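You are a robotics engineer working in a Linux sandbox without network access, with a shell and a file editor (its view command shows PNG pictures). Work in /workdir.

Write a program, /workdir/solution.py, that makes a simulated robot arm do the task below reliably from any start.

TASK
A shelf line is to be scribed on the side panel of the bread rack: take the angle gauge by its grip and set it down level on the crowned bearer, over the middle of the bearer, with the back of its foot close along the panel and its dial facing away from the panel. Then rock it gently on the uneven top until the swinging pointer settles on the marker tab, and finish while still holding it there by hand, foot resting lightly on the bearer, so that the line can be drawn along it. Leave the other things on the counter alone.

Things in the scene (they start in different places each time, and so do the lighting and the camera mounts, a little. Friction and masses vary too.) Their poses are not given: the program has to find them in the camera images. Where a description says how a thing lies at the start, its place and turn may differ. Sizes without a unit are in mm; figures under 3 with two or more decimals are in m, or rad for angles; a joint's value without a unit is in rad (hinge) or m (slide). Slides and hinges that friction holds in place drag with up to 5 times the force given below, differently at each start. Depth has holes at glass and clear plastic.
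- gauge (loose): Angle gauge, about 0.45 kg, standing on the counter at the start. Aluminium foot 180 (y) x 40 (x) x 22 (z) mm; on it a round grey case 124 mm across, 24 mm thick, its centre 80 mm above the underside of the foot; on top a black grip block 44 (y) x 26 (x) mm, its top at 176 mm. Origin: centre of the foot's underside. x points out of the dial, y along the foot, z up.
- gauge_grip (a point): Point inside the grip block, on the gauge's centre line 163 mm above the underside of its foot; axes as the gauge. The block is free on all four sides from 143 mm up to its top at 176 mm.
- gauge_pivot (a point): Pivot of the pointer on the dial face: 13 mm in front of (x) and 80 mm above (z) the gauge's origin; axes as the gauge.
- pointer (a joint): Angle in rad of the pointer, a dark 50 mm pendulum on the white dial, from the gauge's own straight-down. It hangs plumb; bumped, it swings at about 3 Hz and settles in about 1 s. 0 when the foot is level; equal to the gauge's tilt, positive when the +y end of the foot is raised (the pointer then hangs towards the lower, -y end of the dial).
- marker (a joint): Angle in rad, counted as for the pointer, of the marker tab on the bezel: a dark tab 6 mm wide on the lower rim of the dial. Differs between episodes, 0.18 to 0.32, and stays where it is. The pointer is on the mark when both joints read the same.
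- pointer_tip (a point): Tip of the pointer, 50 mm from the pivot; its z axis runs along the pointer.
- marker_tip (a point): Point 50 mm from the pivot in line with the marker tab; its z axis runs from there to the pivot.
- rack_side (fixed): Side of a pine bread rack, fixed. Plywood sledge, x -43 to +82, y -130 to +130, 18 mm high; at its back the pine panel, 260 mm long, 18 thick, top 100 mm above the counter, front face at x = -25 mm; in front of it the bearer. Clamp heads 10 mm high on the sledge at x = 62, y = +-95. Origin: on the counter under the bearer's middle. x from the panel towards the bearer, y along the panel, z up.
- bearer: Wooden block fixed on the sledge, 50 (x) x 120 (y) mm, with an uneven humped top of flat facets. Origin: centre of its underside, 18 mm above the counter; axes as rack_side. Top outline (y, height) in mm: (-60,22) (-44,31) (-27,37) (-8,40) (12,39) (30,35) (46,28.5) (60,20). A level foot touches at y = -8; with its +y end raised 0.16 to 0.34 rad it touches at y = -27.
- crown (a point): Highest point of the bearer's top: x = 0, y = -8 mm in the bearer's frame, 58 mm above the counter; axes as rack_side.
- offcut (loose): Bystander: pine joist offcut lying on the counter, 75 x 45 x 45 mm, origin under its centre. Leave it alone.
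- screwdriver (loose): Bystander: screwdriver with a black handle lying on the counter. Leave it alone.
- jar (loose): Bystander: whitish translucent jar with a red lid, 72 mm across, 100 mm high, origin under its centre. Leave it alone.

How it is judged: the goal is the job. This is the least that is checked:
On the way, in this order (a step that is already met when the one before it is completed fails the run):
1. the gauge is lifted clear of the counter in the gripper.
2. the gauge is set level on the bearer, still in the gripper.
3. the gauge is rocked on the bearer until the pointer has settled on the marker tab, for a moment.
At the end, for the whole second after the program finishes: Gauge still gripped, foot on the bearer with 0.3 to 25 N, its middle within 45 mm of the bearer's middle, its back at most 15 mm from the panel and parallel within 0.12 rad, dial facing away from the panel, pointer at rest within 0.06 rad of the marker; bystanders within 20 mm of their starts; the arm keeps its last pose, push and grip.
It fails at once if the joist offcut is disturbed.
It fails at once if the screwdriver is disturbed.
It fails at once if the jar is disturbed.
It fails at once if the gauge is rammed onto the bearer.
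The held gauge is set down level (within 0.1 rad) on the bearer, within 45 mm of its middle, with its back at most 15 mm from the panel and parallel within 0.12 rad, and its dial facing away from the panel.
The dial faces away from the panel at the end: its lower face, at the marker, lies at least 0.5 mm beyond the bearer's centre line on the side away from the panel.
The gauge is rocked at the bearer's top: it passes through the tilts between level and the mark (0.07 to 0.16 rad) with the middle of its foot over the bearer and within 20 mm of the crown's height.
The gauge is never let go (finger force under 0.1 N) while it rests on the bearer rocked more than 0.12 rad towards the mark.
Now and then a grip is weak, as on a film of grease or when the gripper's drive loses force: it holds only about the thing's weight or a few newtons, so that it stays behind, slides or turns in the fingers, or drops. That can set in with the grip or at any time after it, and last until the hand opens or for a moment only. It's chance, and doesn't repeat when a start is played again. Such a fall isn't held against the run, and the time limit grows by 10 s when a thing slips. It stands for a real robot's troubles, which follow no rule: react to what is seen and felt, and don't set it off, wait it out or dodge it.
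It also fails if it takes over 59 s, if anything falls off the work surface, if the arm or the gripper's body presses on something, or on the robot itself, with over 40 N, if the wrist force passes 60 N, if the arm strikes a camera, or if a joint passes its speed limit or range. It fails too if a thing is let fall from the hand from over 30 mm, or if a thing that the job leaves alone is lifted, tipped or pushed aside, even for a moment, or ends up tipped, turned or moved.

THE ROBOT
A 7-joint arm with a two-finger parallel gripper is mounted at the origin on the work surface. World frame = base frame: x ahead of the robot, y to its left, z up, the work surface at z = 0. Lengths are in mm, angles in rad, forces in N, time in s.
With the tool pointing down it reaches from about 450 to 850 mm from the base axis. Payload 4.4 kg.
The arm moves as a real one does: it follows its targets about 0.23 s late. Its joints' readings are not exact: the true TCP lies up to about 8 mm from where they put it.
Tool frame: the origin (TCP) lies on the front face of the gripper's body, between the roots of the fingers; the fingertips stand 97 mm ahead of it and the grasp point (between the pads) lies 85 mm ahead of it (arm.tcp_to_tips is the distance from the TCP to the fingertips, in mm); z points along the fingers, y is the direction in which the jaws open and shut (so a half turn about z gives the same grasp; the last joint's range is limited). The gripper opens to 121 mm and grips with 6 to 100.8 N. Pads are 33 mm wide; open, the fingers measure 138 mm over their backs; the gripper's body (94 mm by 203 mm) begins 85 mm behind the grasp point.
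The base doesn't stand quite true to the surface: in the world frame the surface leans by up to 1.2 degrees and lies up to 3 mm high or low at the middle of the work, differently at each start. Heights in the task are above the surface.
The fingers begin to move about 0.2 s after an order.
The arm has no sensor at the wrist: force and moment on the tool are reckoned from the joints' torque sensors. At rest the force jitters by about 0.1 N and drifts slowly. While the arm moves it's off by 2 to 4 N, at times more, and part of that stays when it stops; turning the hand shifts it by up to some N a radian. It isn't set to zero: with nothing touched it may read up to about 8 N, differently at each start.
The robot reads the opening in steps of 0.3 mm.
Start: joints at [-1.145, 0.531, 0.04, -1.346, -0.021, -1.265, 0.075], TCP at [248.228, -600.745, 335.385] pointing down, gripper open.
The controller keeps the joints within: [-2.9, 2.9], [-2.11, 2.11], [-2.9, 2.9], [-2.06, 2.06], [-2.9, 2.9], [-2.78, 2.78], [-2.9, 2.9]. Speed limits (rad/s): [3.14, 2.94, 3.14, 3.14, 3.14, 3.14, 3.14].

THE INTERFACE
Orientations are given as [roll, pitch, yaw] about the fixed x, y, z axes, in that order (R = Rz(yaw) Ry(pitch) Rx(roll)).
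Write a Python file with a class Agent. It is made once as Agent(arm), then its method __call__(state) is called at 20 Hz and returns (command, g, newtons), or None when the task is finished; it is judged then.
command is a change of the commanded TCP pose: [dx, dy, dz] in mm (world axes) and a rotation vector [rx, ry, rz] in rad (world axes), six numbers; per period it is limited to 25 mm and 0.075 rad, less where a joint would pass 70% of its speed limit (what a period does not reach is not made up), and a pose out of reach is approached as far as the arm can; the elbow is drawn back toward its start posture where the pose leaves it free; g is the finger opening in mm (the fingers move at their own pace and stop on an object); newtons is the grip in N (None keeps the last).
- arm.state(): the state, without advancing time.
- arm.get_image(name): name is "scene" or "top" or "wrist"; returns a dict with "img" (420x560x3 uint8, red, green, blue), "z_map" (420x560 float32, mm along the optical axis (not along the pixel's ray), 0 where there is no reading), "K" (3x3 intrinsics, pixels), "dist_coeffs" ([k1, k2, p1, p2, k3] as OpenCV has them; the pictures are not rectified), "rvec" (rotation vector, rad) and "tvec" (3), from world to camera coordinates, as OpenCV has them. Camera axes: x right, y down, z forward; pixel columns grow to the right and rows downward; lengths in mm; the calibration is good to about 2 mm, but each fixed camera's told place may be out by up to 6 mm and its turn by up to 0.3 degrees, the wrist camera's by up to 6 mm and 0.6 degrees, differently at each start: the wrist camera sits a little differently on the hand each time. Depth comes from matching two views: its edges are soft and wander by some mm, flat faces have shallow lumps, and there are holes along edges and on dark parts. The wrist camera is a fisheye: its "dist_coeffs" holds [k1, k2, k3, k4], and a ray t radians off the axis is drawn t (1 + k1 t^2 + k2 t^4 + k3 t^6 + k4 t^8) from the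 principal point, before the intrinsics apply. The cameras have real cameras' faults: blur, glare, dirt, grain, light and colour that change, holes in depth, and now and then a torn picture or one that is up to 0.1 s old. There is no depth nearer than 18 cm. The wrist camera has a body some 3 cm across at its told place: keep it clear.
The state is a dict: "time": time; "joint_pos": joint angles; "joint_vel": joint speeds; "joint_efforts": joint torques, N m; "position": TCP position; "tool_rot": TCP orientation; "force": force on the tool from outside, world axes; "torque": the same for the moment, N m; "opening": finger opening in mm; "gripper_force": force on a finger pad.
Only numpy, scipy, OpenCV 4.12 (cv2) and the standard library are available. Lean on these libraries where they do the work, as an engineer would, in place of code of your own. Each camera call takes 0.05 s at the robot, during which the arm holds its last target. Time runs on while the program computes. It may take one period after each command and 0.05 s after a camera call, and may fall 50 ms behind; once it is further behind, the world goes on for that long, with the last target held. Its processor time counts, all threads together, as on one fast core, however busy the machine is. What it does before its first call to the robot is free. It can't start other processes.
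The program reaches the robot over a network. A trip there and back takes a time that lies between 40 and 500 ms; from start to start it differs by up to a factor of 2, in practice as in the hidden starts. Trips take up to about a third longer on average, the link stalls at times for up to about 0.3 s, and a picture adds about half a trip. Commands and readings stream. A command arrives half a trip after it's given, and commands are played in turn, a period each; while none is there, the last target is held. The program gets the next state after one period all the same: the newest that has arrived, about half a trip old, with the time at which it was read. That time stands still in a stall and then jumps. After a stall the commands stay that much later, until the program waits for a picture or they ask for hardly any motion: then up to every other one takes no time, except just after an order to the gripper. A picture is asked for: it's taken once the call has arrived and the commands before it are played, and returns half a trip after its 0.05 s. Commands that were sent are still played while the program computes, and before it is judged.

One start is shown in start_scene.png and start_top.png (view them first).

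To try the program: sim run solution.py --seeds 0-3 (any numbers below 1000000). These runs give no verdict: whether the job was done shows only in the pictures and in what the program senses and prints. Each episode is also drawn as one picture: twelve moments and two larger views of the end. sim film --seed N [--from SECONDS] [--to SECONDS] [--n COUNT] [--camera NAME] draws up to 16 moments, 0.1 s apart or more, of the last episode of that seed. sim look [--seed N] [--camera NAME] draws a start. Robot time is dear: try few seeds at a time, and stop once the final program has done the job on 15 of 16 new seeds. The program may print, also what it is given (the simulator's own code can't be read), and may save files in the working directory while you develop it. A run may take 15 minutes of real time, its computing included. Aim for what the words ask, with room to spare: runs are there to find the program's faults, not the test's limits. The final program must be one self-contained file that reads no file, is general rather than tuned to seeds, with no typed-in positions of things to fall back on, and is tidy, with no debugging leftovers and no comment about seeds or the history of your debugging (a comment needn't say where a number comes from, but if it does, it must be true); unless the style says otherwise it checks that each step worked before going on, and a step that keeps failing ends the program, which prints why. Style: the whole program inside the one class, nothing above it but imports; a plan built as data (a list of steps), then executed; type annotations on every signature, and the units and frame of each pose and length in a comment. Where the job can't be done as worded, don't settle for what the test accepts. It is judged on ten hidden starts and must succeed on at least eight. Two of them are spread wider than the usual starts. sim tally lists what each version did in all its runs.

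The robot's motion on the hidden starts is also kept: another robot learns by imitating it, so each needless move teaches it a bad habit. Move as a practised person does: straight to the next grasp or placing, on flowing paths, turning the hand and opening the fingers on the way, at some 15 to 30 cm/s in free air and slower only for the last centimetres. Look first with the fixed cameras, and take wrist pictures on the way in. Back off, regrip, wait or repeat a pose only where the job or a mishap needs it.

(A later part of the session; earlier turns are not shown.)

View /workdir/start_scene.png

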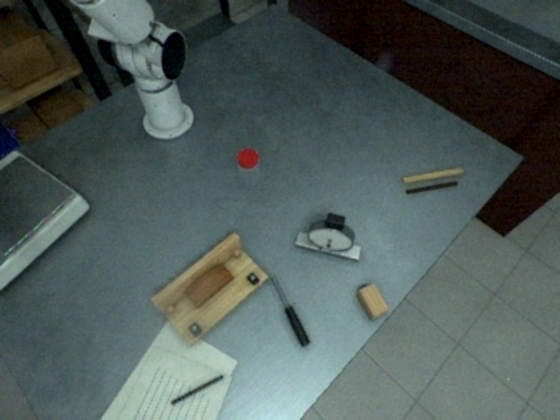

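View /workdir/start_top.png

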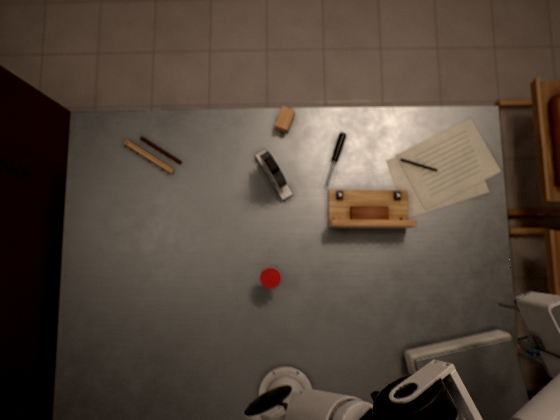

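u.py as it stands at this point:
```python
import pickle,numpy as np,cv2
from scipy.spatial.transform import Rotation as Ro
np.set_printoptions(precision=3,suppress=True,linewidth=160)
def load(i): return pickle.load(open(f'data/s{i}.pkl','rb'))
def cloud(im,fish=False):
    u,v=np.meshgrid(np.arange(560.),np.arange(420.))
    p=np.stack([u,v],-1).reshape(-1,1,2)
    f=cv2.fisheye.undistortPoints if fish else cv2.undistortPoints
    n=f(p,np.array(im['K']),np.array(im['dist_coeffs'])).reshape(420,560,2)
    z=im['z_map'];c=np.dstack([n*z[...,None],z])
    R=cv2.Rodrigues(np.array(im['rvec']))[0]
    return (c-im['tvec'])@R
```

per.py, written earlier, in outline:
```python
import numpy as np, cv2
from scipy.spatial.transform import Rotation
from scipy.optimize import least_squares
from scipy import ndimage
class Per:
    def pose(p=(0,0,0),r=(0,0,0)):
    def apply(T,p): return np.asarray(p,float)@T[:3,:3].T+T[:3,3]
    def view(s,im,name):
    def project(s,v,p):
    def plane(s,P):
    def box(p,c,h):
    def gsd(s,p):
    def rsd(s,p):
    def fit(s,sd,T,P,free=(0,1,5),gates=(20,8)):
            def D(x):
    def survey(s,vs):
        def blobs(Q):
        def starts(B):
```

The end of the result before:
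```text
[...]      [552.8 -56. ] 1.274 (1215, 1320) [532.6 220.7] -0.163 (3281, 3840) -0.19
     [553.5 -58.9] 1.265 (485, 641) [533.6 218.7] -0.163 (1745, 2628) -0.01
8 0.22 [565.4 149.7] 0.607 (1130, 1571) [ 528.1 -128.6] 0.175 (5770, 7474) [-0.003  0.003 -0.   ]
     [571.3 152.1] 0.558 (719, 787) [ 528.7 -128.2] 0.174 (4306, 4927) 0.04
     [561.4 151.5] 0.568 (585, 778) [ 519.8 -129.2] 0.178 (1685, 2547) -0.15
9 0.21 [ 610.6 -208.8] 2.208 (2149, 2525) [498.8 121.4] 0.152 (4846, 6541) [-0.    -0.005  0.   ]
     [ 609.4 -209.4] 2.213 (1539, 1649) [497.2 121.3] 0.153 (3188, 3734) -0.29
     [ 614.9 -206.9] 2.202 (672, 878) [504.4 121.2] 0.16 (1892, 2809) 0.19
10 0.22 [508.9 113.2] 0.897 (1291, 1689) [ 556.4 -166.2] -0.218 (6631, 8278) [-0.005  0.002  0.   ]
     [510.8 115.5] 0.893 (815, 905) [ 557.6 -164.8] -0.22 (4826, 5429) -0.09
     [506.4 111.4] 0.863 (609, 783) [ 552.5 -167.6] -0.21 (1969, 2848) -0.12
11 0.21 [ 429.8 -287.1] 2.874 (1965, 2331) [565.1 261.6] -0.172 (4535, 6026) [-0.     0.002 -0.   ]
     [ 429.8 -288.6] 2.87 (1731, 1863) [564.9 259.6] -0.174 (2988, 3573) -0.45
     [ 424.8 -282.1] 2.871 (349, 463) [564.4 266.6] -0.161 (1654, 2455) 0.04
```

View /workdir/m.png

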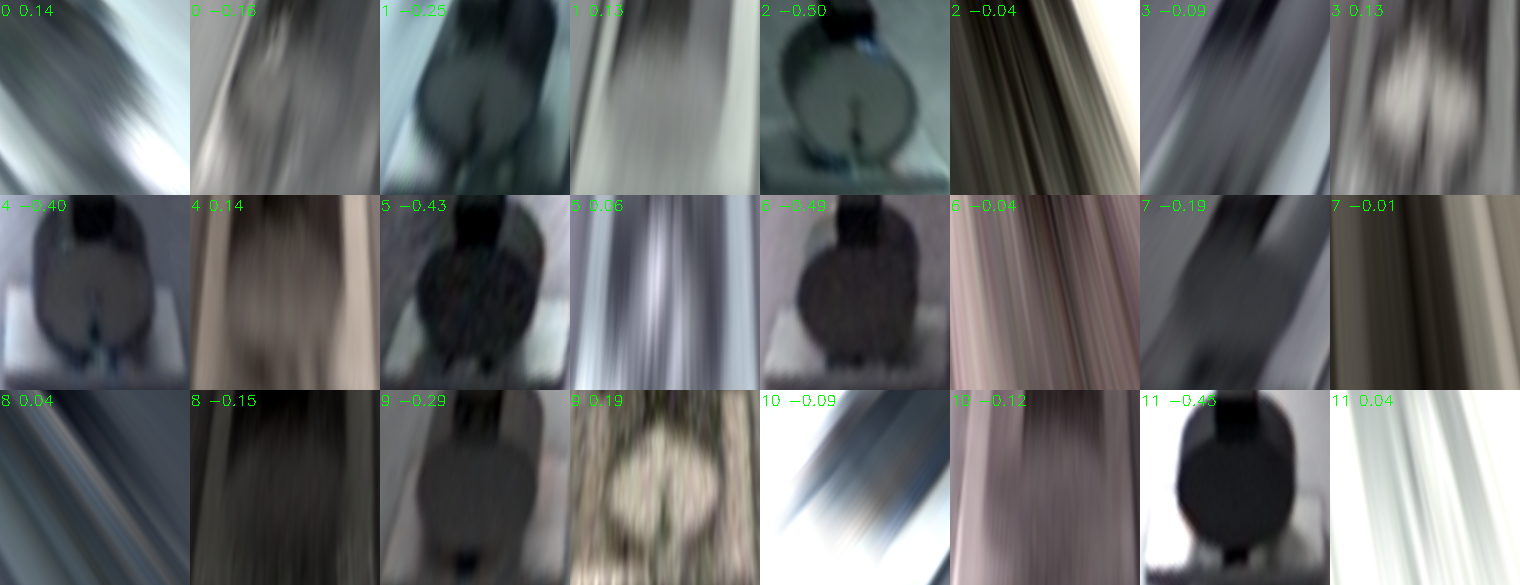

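```bash
cd /workdir; cat per.py > probe1.py; cat >> probe1.py <<'E'
import pickle
class Agent(Per):
    def __init__(s,arm): s.arm=arm;s.gen=s.run();s.g=121;s.N=60;s.log=[];s.ims=[]
    def __call__(s,st):
        s.st=st
        try: c=next(s.gen)
        except StopIteration:
            pickle.dump(dict(log=s.log,ims=s.ims,G=s.G,R=s.R,C=s.C),open(f'/workdir/data/q{s.k}.pkl','wb'));return None
        s.log.append((st,s.T.copy(),s.g));return c,s.g,s.N
    def to(s,T):
        c=np.r_[T[:3,3]-s.T[:3,3],cv2.Rodrigues(T[:3,:3]@s.T[:3,:3].T)[0].ravel()];s.T=T;return c
    def move(s,p,yaw,v=250):
        p0=s.T[:3,3].copy();y0=s.yaw;n=int(20*max(1.5*np.linalg.norm(p-p0)/v,1.5*abs(yaw-y0)/1.3,.5))
        for i in range(1,n+1):
            u=i/n;u=u*u*(3-2*u);T=s.pose(p0+(p-p0)*u);T[:3,:3]=s.C[:3,:3]@Rotation.from_euler('xyz',[np.pi,0,y0+(yaw-y0)*u]).as_matrix();yield s.to(T)
        s.yaw=yaw
    def wait(s,n):
        for i in range(n): yield np.zeros(6)
    def pic(s,tag,n='wrist'):
        s.ims.append((tag,n,s.arm.get_image(n),s.arm.state()));st=s.arm.state();print(tag,round(st['time'],2),st['joint_pos'].round(2),(st['position']-s.T[:3,3]).round(1),st['tool_rot'].round(3),round(s.yaw,3),st['force'].round(1),st['opening'],st['gripper_force'])
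    def run(s):
        s.T=s.pose(s.st['position'],Rotation.from_euler('xyz',s.st['tool_rot']).as_rotvec());s.yaw=s.st['tool_rot'][2]
        s.pic('start')
        C,G,R,_,_=s.survey([s.view(s.arm.get_image(n),n) for n in('scene','top')]);s.C=C;G=C@G[0];R=C@R[0]
        y=np.arctan2(G[1,0],G[0,0])
        s.k=2 if abs(G[1,3]-311)<12 else 0 if G[1,3]>330 else 5
        want={2:-.39,0:-2.87,5:2.08}[s.k]
        if np.cos(y-want)<0: G=G@s.pose(r=(0,0,np.pi))
        y=np.arctan2(G[1,0],G[0,0]);s.G=G;s.R=R;s.g=80
        for tag,p in (('a',(110,0,300)),('b',(50,0,290)),('c',(0,0,285)),('d',(0,0,247))):
            yield from s.move(s.apply(G,p),y,350);s.pic(tag+'mov');yield from s.wait(7);s.pic(tag)
        s.g=0;yield from s.wait(25);s.pic('grip')
        yield from s.move(s.apply(G,(0,0,380)),y);yield from s.wait(10);s.pic('lift')
        y=np.arctan2(R[1,0],R[0,0])
        yield from s.move(s.apply(R,(15,0,380)),y);yield from s.wait(10);s.pic('over')
        yield from s.move(s.apply(R,(15,0,325)),y);yield from s.wait(10);s.pic('low');f0=s.st['force'][2]
        for i in range(80):
            yield s.to(s.pose((0,0,-.5))@s.T)
            if s.st['force'][2]-f0>6:break
        yield from s.wait(20);s.pic('down');s.pic('down','scene')
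        for i in range(30): yield s.to(s.pose((0,0,.15))@s.T)
        yield from s.wait(10)
E
sim run probe1.py --seeds 0; sim run probe1.py --seeds 2;sim run probe1.py --seeds 5
```

```text
seed 0: ran (23.76 s, 0.23 s of it while the program computed)
  peaks (forces smoothed over 0.04 s; joint_speed as a share of its limit): {'wrist_N': 24.12, 'joint_speed': 0.58}
  printed:
    start 0.12 [-1.14  0.53  0.04 -1.35 -0.02 -1.27  0.08] [-0. -0.  0.] [-3.141e+00  1.000e-03 -1.179e+00] -1.179 [ 2.2  2.8 -4.7] 121.24199999999999 0.0
    amov 4.78 [ 1.22  0.75 -1.06 -1.53  0.7  -1.27  2.89] [ -6.  -23.4  -1.6] [ 3.121e+00 -3.000e-03 -2.839e+00] -2.879 [ 8.5 -9.7 -5.6] 80.16 0.0
    a 5.29 [ 1.23  0.77 -1.09 -1.52  0.72 -1.29  2.89] [ -4.2 -18.1  -0.9] [ 3.120e+00 -2.000e-03 -2.848e+00] -2.879 [ 7.6 -9.9 -5.4] 80.16 0.0
    bmov 5.96 [ 1.13  0.83 -1.04 -1.41  0.74 -1.32  2.89] [-15.9 -20.9   0.7] [ 3.122e+00 -2.000e-03 -2.848e+00] -2.879 [ 8.3 -9.  -4.6] 80.16 0.0
    b 6.47 [ 1.11  0.84 -1.03 -1.38  0.75 -1.33  2.89] [ -4.7 -17.6  -0.8] [ 3.121e+00 -2.000e-03 -2.848e+00] -2.879 [ 7.9 -8.5 -5.5] 80.16 0.0
    cmov 7.13 [ 1.04  0.9  -1.03 -1.27  0.78 -1.37  2.89] [-13.7 -20.6  -0.7] [ 3.122e+00 -2.000e-03 -2.849e+00] -2.879 [ 7.9 -7.4 -4.4] 80.16 0.0
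    c 7.64 [ 1.02  0.92 -1.03 -1.24  0.79 -1.38  2.89] [ -4.7 -17.3  -1. ] [ 3.120e+00 -2.000e-03 -2.847e+00] -2.879 [ 8.8 -8.8 -6.1] 80.16 0.0
    dmov 8.31 [ 1.02  0.95 -1.01 -1.28  0.81 -1.33  2.87] [ -3.9 -18.6   6.3] [ 3.121e+00 -3.000e-03 -2.850e+00] -2.879 [ 7.8 -8.  -3.4] 80.16 0.0
    d 8.82 [ 1.02  0.95 -1.01 -1.29  0.81 -1.32  2.87] [ -4.1 -17.8  -0.8] [ 3.121e+00 -2.000e-03 -2.848e+00] -2.879 [ 8.7 -8.1 -3.7] 80.16 0.0
    grip 10.25 [ 1.02  0.95 -1.01 -1.29  0.81 -1.32  2.87] [ -4.3 -17.5  -1.2] [ 3.120e+00 -2.000e-03 -2.848e+00] -2.879 [ 8.6 -8.6 -3. ] 43.754 59.96930480003357
    lift 11.67 [ 1.01  0.93 -1.21 -1.08  0.87 -1.62  2.89] [ -4.4 -17.6  -1.8] [ 3.121e+00 -3.000e-03 -2.848e+00] -2.879 [  8.5  -7.6 -11.2] 43.754 59.92017924785614
    over 15.43 [-0.2   0.54 -0.09 -1.23  0.05 -1.38 -0.03] [ -3.8 -17.5  -1.1] [-3.138e+00  1.000e-03 -2.650e-01] -0.296 [-6.9  1.2 -8.9] 43.754 59.91947293281555
    low 16.67 [-0.22  0.56 -0.06 -1.34  0.03 -1.25 -0.01] [ -4.1 -17.9  -1.1] [-3.138e+00  2.000e-03 -2.650e-01] -0.296 [-6.4  1.5 -7.8] 43.754 59.919145703315735
    down 20.23 [-0.26  0.56  0.01 -1.38 -0.   -1.2   0.01] [ -3.1 -18.2   2.3] [-3.139e+00 -3.000e-03 -2.650e-01] -0.296 [-8.4  3.6 19.4] 43.754 60.07655918598175
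    down 20.38 [-0.26  0.56  0.01 -1.38 -0.   -1.2   0.01] [ -3.1 -18.2   2.3] [-3.138e+00 -3.000e-03 -2.650e-01] -0.296 [-8.4  3.5 19.4] 43.754 60.07609784603119
seed 0 drawn, picture: /workdir/pics/film_13_0.png
1 run
seed 2: ran (24.15 s, 0.24 s of it while the program computed)
  peaks (forces smoothed over 0.04 s; joint_speed as a share of its limit): {'wrist_N': 30.56, 'joint_speed': 0.19}
  printed:
    start 0.12 [-1.14  0.53  0.04 -1.35 -0.02 -1.27  0.08] [-0.  0.  0.] [-3.141e+00  1.000e-03 -1.179e+00] -1.179 [-0.2 -0.7 -4.3] 121.24199999999999 0.0
    amov 4.8 [ 0.27  0.54  0.3  -1.4  -0.15 -1.21  0.97] [-2.6 -5.4  0.5] [-3.125e+00  3.000e-03 -3.920e-01] -0.387 [ 0.4 -0.4 -4.8] 80.16 0.0
    a 5.3 [ 0.29  0.55  0.27 -1.38 -0.14 -1.22  0.96] [ 0.1 -0.8  0.5] [-3.125e+00  3.000e-03 -3.880e-01] -0.387 [-0.5 -0.8 -4.3] 80.16 0.0
    bmov 5.95 [ 0.37  0.5   0.22 -1.48 -0.1  -1.16  0.99] [12.  -4.5  3. ] [-3.126e+00  3.000e-03 -3.850e-01] -0.387 [ 1.2  0.6 -4.8] 80.16 0.0
    b 6.45 [ 0.4   0.49  0.19 -1.51 -0.09 -1.14  1.  ] [ 0.2 -1.   0.3] [-3.126e+00  3.000e-03 -3.880e-01] -0.387 [ 1.8  0.  -4.1] 80.16 0.0
    cmov 7.09 [ 0.47  0.46  0.16 -1.57 -0.06 -1.11  1.03] [10.6 -4.   1.9] [-3.125e+00  3.000e-03 -3.850e-01] -0.387 [ 0.3 -0.4 -4.2] 80.16 0.0
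    c 7.59 [ 0.5   0.45  0.14 -1.59 -0.05 -1.1   1.04] [ 0.2 -0.9  0.5] [-3.125e+00  3.000e-03 -3.880e-01] -0.387 [ 0.7  1.  -3.9] 80.16 0.0
    dmov 8.24 [ 0.52  0.48  0.11 -1.62 -0.04 -1.03  1.03] [-0.1 -0.4  8.1] [-3.126  0.004 -0.387] -0.387 [-0.8  0.8 -3.8] 80.16 0.0
    d 8.74 [ 0.53  0.49  0.09 -1.63 -0.04 -1.01  1.02] [-0.2 -0.5  0.4] [-3.126e+00  3.000e-03 -3.870e-01] -0.387 [ 0.7 -0.2 -3.4] 80.16 0.0
    grip 10.14 [ 0.56  0.5   0.05 -1.62 -0.02 -1.01  1.  ] [ 0.1 -0.2  0.2] [-3.125e+00  3.000e-03 -3.870e-01] -0.387 [ 0.7 -1.1 -4.7] 43.754 60.0173020362854
    lift 11.55 [ 0.56  0.4   0.05 -1.42 -0.01 -1.31  1.  ] [ 0.1 -0.4 -0.5] [-3.126  0.004 -0.387] -0.387 [ -0.5   0.2 -10.5] 43.754 59.972959756851196
    over 15.86 [-0.43  0.54 -0.01 -1.22  0.02 -1.39 -0.19] [ 0.5 -0.1  0.1] [-3.125e+00  1.000e-03 -2.450e-01] -0.245 [-1.   3.4 -8.5] 43.754 59.972559213638306
    low 17.12 [-0.43  0.56  0.01 -1.32  0.01 -1.26 -0.19] [ 0.2 -0.1  0. ] [-3.125e+00  1.000e-03 -2.450e-01] -0.245 [-0.4  0.2 -8.7] 43.754 59.97305631637573
    down 20.62 [-0.45  0.57  0.03 -1.36 -0.   -1.21 -0.18] [ 1.1 -0.4  4.6] [-3.126 -0.004 -0.245] -0.245 [-4.   6.4 25.9] 43.754 60.012908577919006
    down 20.77 [-0.45  0.57  0.03 -1.36 -0.   -1.21 -0.18] [ 1.1 -0.4  4.6] [-3.126 -0.004 -0.245] -0.245 [-4.1  6.4 25.9] 43.754 60.01299440860748
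seed 2 drawn, picture: /workdir/pics/film_14_2.png
1 run
seed 5: ran (22.32 s, 0.21 s of it while the program computed)
  peaks (forces smoothed over 0.04 s; joint_speed as a share of its limit): {'wrist_N': 29.78, 'joint_speed': 0.53}
  printed:
    start 0.1 [-1.14  0.53  0.04 -1.35 -0.02 -1.27  0.08] [ 0. -0.  0.] [-3.141e+00  1.000e-03 -1.179e+00] -1.179 [ 0.1 -3.2 -0.9] 121.24199999999999 0.0
    amov 4.48 [-0.2   0.18  0.36 -1.97 -0.06 -1.   -1.87] [-1.6 -3.9  0.7] [ 3.135 -0.015  2.06 ] 2.082 [  3.1 -10.2  -0.1] 80.16 0.0
    a 4.96 [-0.15  0.19  0.31 -1.96 -0.05 -1.   -1.9 ] [ 0.1 -0.4  0.5] [ 3.135 -0.014  2.081] 2.082 [  3.2 -12.3  -0.5] 80.16 0.0
    bmov 5.58 [-0.16  0.25  0.23 -1.9  -0.05 -1.   -1.99] [-7.  12.6  2.5] [ 3.136 -0.017  2.08 ] 2.082 [  3.5 -10.5  -1.4] 80.16 0.0
    b 6.06 [-0.15  0.27  0.19 -1.88 -0.04 -1.   -2.03] [-0.2 -0.2  0.8] [ 3.135 -0.015  2.082] 2.082 [ 3.2 -8.8 -0.6] 80.16 0.0
    cmov 6.68 [-0.17  0.32  0.14 -1.82 -0.03 -1.01 -2.1 ] [-5.5 10.3  1.4] [ 3.136 -0.015  2.081] 2.082 [  3.7 -10.   -0.4] 80.16 0.0
    c 7.17 [-0.17  0.34  0.11 -1.8  -0.02 -1.01 -2.13] [-0.3 -0.3  0.7] [ 3.135 -0.015  2.081] 2.082 [ 2.  -9.1 -1.8] 80.16 0.0
    dmov 7.79 [-0.14  0.38  0.08 -1.83 -0.02 -0.94 -2.14] [-0.1 -0.1  9.4] [ 3.136 -0.016  2.082] 2.082 [ 2.3 -9.7  0.2] 80.16 0.0
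    d 8.27 [-0.13  0.39  0.06 -1.84 -0.01 -0.92 -2.15] [-0.4 -0.   0.6] [ 3.136 -0.015  2.082] 2.082 [ 2.9 -9.7  0.8] 80.16 0.0
    grip 9.65 [-0.09  0.4   0.02 -1.83  0.01 -0.92 -2.17] [-0.  -0.   0.4] [ 3.135 -0.015  2.082] 2.082 [  2.7 -11.    0.7] 43.754 60.016488432884216
    lift 11.03 [-0.09  0.28  0.   -1.63  0.02 -1.24 -2.17] [-0.2 -0.6 -0.3] [ 3.136 -0.015  2.081] 2.082 [ 3.6 -9.8 -5.7] 43.754 59.981237053871155
    over 14.22 [ 0.66  0.18 -0.1  -1.75  0.03 -1.21  0.68] [-0.1 -0.2  0.5] [-3.126e+00  3.000e-03 -1.280e-01] -0.128 [-0.8 -8.1 -4.2] 43.754 59.98143196105957
    low 15.41 [ 0.66  0.23 -0.1  -1.84  0.04 -1.07  0.67] [-0.   0.   0.8] [-3.126e+00  2.000e-03 -1.280e-01] -0.128 [-2.6 -6.2 -3.9] 43.754 59.98121917247772
    down 18.84 [ 0.66  0.25 -0.1  -1.87  0.04 -1.02  0.66] [ 0.8 -0.1  3.5] [-3.125e+00  1.000e-03 -1.280e-01] -0.128 [-7.1 -8.2 28.5] 43.754 59.95362639427185
    down 18.97 [ 0.66  0.25 -0.1  -1.87  0.04 -1.02  0.66] [ 0.8 -0.1  3.5] [-3.125e+00  1.000e-03 -1.280e-01] -0.128 [-7.1 -8.1 28.5] 43.754 59.953903555870056
seed 5 drawn, picture: /workdir/pics/film_15_5.png
1 run
```

```bash
cd /workdir; cat > t2.py <<'E'
from u import *;from per import *
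s=Per();rows=[];r2=[]
for k in (0,2,5):
    d=pickle.load(open(f'data/q{k}.pkl','rb'));I={t:im for t,n,im,st in d['ims'] if n=='wrist'}
    r=[];h=[];f=[]
    for t in ('a','b','c','grip','over','down'):
        v=s.view(I[t],'wrist');r.append(cv2.resize(v['img'][130:290,195:345,::-1],None,fx=2,fy=2,interpolation=cv2.INTER_CUBIC))
        P=cloud(v,True);H=cv2.applyColorMap(np.clip((P[...,2]+20)*.8,0,255).astype('uint8'),cv2.COLORMAP_TURBO);H[v['z_map']==0]=0
        h.append(cv2.resize(H[130:290,195:345],None,fx=2,fy=2,interpolation=0))
    rows+=[np.hstack(r),np.hstack(h)]
    if k==2:
      for st,T,g in d['log'][-85:]: print(round(st['time'],2),round(T[2,3],2),st['position'][2].round(2),st['force'],st['torque'])
cv2.imwrite('m.png',np.vstack(rows))
E
python3 t2.py
```

View /workdir/m.png

View /workdir/pics/film_13_0.png

```text
18.22 312.73 316.49 [ 0.347  1.173 -6.654] [ 0.07  -0.003 -0.002]
18.27 312.23 315.99 [ 0.516  1.645 -6.527] [ 0.034  0.007 -0.013]
18.32 311.73 315.48 [ 0.061  1.779 -6.749] [ 0.054 -0.038 -0.042]
18.37 311.23 314.98 [-0.385  2.005 -6.687] [ 0.035 -0.047 -0.082]
18.42 310.73 314.47 [-0.448  1.748 -7.029] [ 0.083 -0.05  -0.07 ]
18.47 310.23 313.97 [-0.636  1.607 -6.83 ] [ 0.067 -0.05  -0.096]
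18.52 309.73 313.47 [-0.441  1.638 -7.318] [ 0.094 -0.047 -0.083]
18.57 309.23 312.97 [-0.283  1.788 -7.57 ] [ 0.114 -0.067 -0.072]
18.62 308.73 312.47 [-0.568  1.881 -7.749] [ 0.116 -0.061 -0.09 ]
18.67 308.23 311.97 [ 0.176  0.803 -7.582] [ 0.146 -0.046 -0.006]
18.72 307.73 311.47 [-0.266  0.964 -7.695] [ 0.148 -0.053 -0.037]
18.77 307.23 310.96 [-0.278  1.587 -7.883] [ 0.146 -0.059 -0.064]
18.82 306.73 310.47 [-0.022  1.8   -7.354] [ 0.09  -0.058 -0.049]
18.87 306.23 309.97 [ 0.162  1.698 -7.311] [ 0.096 -0.024 -0.039]
18.92 305.73 309.47 [-0.304  2.008 -7.579] [ 0.101 -0.066 -0.079]
18.97 305.23 308.97 [-0.299  2.202 -7.654] [ 0.107 -0.068 -0.088]
18.97 304.73 308.97 [-0.299  2.202 -7.654] [ 0.107 -0.068 -0.088]
18.97 304.23 308.97 [-0.299  2.202 -7.654] [ 0.107 -0.068 -0.088]
18.97 303.73 308.97 [-0.299  2.202 -7.654] [ 0.107 -0.068 -0.088]
19.17 303.23 307.0 [-0.689  2.042 -8.272] [ 0.137 -0.091 -0.101]
19.22 302.73 306.62 [-0.412  1.717 -8.   ] [ 0.139 -0.06  -0.076]
19.27 302.23 306.38 [-0.341  1.822 -7.869] [ 0.125 -0.073 -0.073]
19.32 301.73 306.19 [-0.068  1.87  -7.656] [ 0.111 -0.041 -0.048]
19.37 301.23 305.96 [-0.007  1.546 -7.83 ] [ 0.151 -0.057 -0.054]
19.42 300.73 305.72 [ 0.094  1.606 -4.143] [ 0.298 -0.09  -0.028]
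19.47 300.73 305.68 [ 0.054  2.556 -1.965] [ 0.459  0.109 -0.042]
19.52 300.73 305.63 [-0.545  3.016  2.28 ] [ 0.663  0.214 -0.051]
19.57 300.73 305.58 [-1.455  3.799  6.438] [ 0.86   0.35  -0.112]
19.62 300.73 305.54 [-2.275  4.186 10.367] [ 1.033  0.483 -0.15 ]
19.67 300.73 305.51 [-2.49   4.544 13.646] [ 1.26   0.636 -0.131]
19.72 300.73 305.47 [-2.829  4.812 17.46 ] [ 1.47   0.769 -0.132]
19.77 300.73 305.43 [-2.798  5.451 20.933] [ 1.659  0.947 -0.111]
19.82 300.73 305.41 [-3.26   5.873 23.512] [ 1.801  1.092 -0.118]
19.87 300.73 305.4 [-3.731  6.07  24.452] [ 1.878  1.169 -0.135]
19.92 300.73 305.39 [-3.671  6.282 25.025] [ 1.915  1.232 -0.119]
19.97 300.73 305.38 [-3.665  6.5   25.317] [ 1.954  1.275 -0.129]
20.02 300.73 305.39 [-3.76   6.447 25.631] [ 1.984  1.286 -0.107]
20.07 300.73 305.38 [-3.862  6.417 25.735] [ 2.011  1.296 -0.13 ]
20.12 300.73 305.38 [-3.929  6.446 25.908] [ 1.996  1.304 -0.124]
20.17 300.73 305.38 [-4.035  6.409 25.93 ] [ 2.011  1.302 -0.15 ]
20.22 300.73 305.38 [-4.068  6.471 25.957] [ 2.009  1.3   -0.13 ]
20.27 300.73 305.38 [-4.058  6.48  25.856] [ 2.024  1.301 -0.133]
20.32 300.73 305.38 [-4.054  6.494 25.982] [ 2.022  1.321 -0.13 ]
20.37 300.73 305.37 [-4.09   6.452 25.919] [ 2.022  1.332 -0.147]
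20.42 300.73 305.38 [-4.064  6.43  25.913] [ 2.024  1.318 -0.13 ]
20.47 300.88 305.38 [-4.034  6.465 25.864] [ 2.041  1.316 -0.148]
20.82 301.03 305.38 [-4.096  6.435 25.915] [ 2.04   1.316 -0.139]
20.88 301.18 305.38 [-4.028  6.43  25.9  ] [ 2.039  1.31  -0.133]
20.93 301.33 305.37 [-4.066  6.459 25.851] [ 2.03   1.319 -0.136]
20.98 301.48 305.38 [-4.067  6.419 25.545] [ 2.036  1.31  -0.117]
21.02 301.63 305.38 [-4.058  6.484 25.129] [ 2.012  1.335 -0.114]
21.07 301.78 305.38 [-4.08   6.492 24.541] [ 2.001  1.356 -0.153]
21.12 301.93 305.39 [-4.169  6.43  23.905] [ 2.009  1.363 -0.141]
21.18 302.08 305.39 [-4.274  6.392 23.229] [ 2.004  1.378 -0.13 ]
21.23 302.23 305.4 [-4.378  6.296 22.572] [ 1.969  1.387 -0.15 ]
21.27 302.38 305.4 [-4.396  6.36  21.849] [ 1.954  1.416 -0.14 ]
21.32 302.53 305.41 [-4.389  6.343 21.094] [ 1.956  1.441 -0.142]
21.38 302.68 305.41 [-4.271  6.257 20.21 ] [ 1.921  1.428 -0.138]
21.43 302.83 305.42 [-4.02   6.164 19.318] [ 1.866  1.38  -0.14 ]
21.48 302.98 305.43 [-3.942  5.89  18.692] [ 1.814  1.309 -0.114]
21.52 303.13 305.44 [-3.885  5.739 17.929] [ 1.76   1.263 -0.124]
21.57 303.28 305.45 [-3.695  5.533 17.044] [ 1.733  1.229 -0.104]
21.62 303.43 305.46 [-3.39   5.305 16.323] [ 1.672  1.173 -0.108]
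21.68 303.58 305.46 [-3.237  5.193 15.651] [ 1.612  1.145 -0.105]
21.73 303.73 305.47 [-3.208  4.953 14.873] [ 1.542  1.079 -0.088]
21.77 303.88 305.48 [-3.071  4.828 14.094] [ 1.511  1.044 -0.096]
21.82 304.03 305.49 [-2.767  4.567 13.216] [ 1.468  1.002 -0.09 ]
21.88 304.18 305.49 [-2.621  4.194 12.378] [ 1.444  0.944 -0.081]
21.93 304.33 305.5 [-2.408  4.004 11.642] [ 1.374  0.907 -0.058]
21.98 304.48 305.51 [-2.236  3.636 10.809] [ 1.351  0.856 -0.072]
22.02 304.63 305.52 [-2.062  3.327 10.012] [ 1.298  0.804 -0.046]
22.07 304.78 305.53 [-1.689  3.19   9.065] [ 1.252  0.765 -0.024]
22.12 304.93 305.54 [-1.525  3.297  8.494] [ 1.176  0.704 -0.035]
22.18 305.08 305.54 [-1.505  3.271  7.804] [ 1.137  0.667 -0.031]
22.23 305.23 305.55 [-1.286  3.243  6.965] [ 1.084  0.619 -0.035]
22.27 305.23 305.56 [-1.145  3.098  6.454] [ 1.021  0.567 -0.039]
22.32 305.23 305.57 [-1.08   2.854  5.564] [ 0.974  0.53  -0.011]
22.38 305.23 305.58 [-0.813  2.568  4.764] [ 0.934  0.47  -0.012]
22.43 305.23 305.59 [-0.791  2.266  3.863] [ 0.9    0.417 -0.024]
22.48 305.23 305.6 [-0.816  1.977  3.38 ] [ 0.882  0.362 -0.022]
22.52 305.23 305.6 [-0.741  1.903  2.959] [ 0.842  0.343 -0.002]
22.57 305.23 305.6 [-0.67   1.751  2.741] [0.843 0.32  0.001]
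22.62 305.23 305.6 [-0.688  1.72   2.534] [ 0.852  0.323 -0.002]
22.68 305.23 305.61 [-0.66   1.677  2.37 ] [ 0.849  0.31  -0.031]
22.73 305.23 305.61 [-0.693  1.719  2.364] [ 0.828  0.309 -0.014]
```

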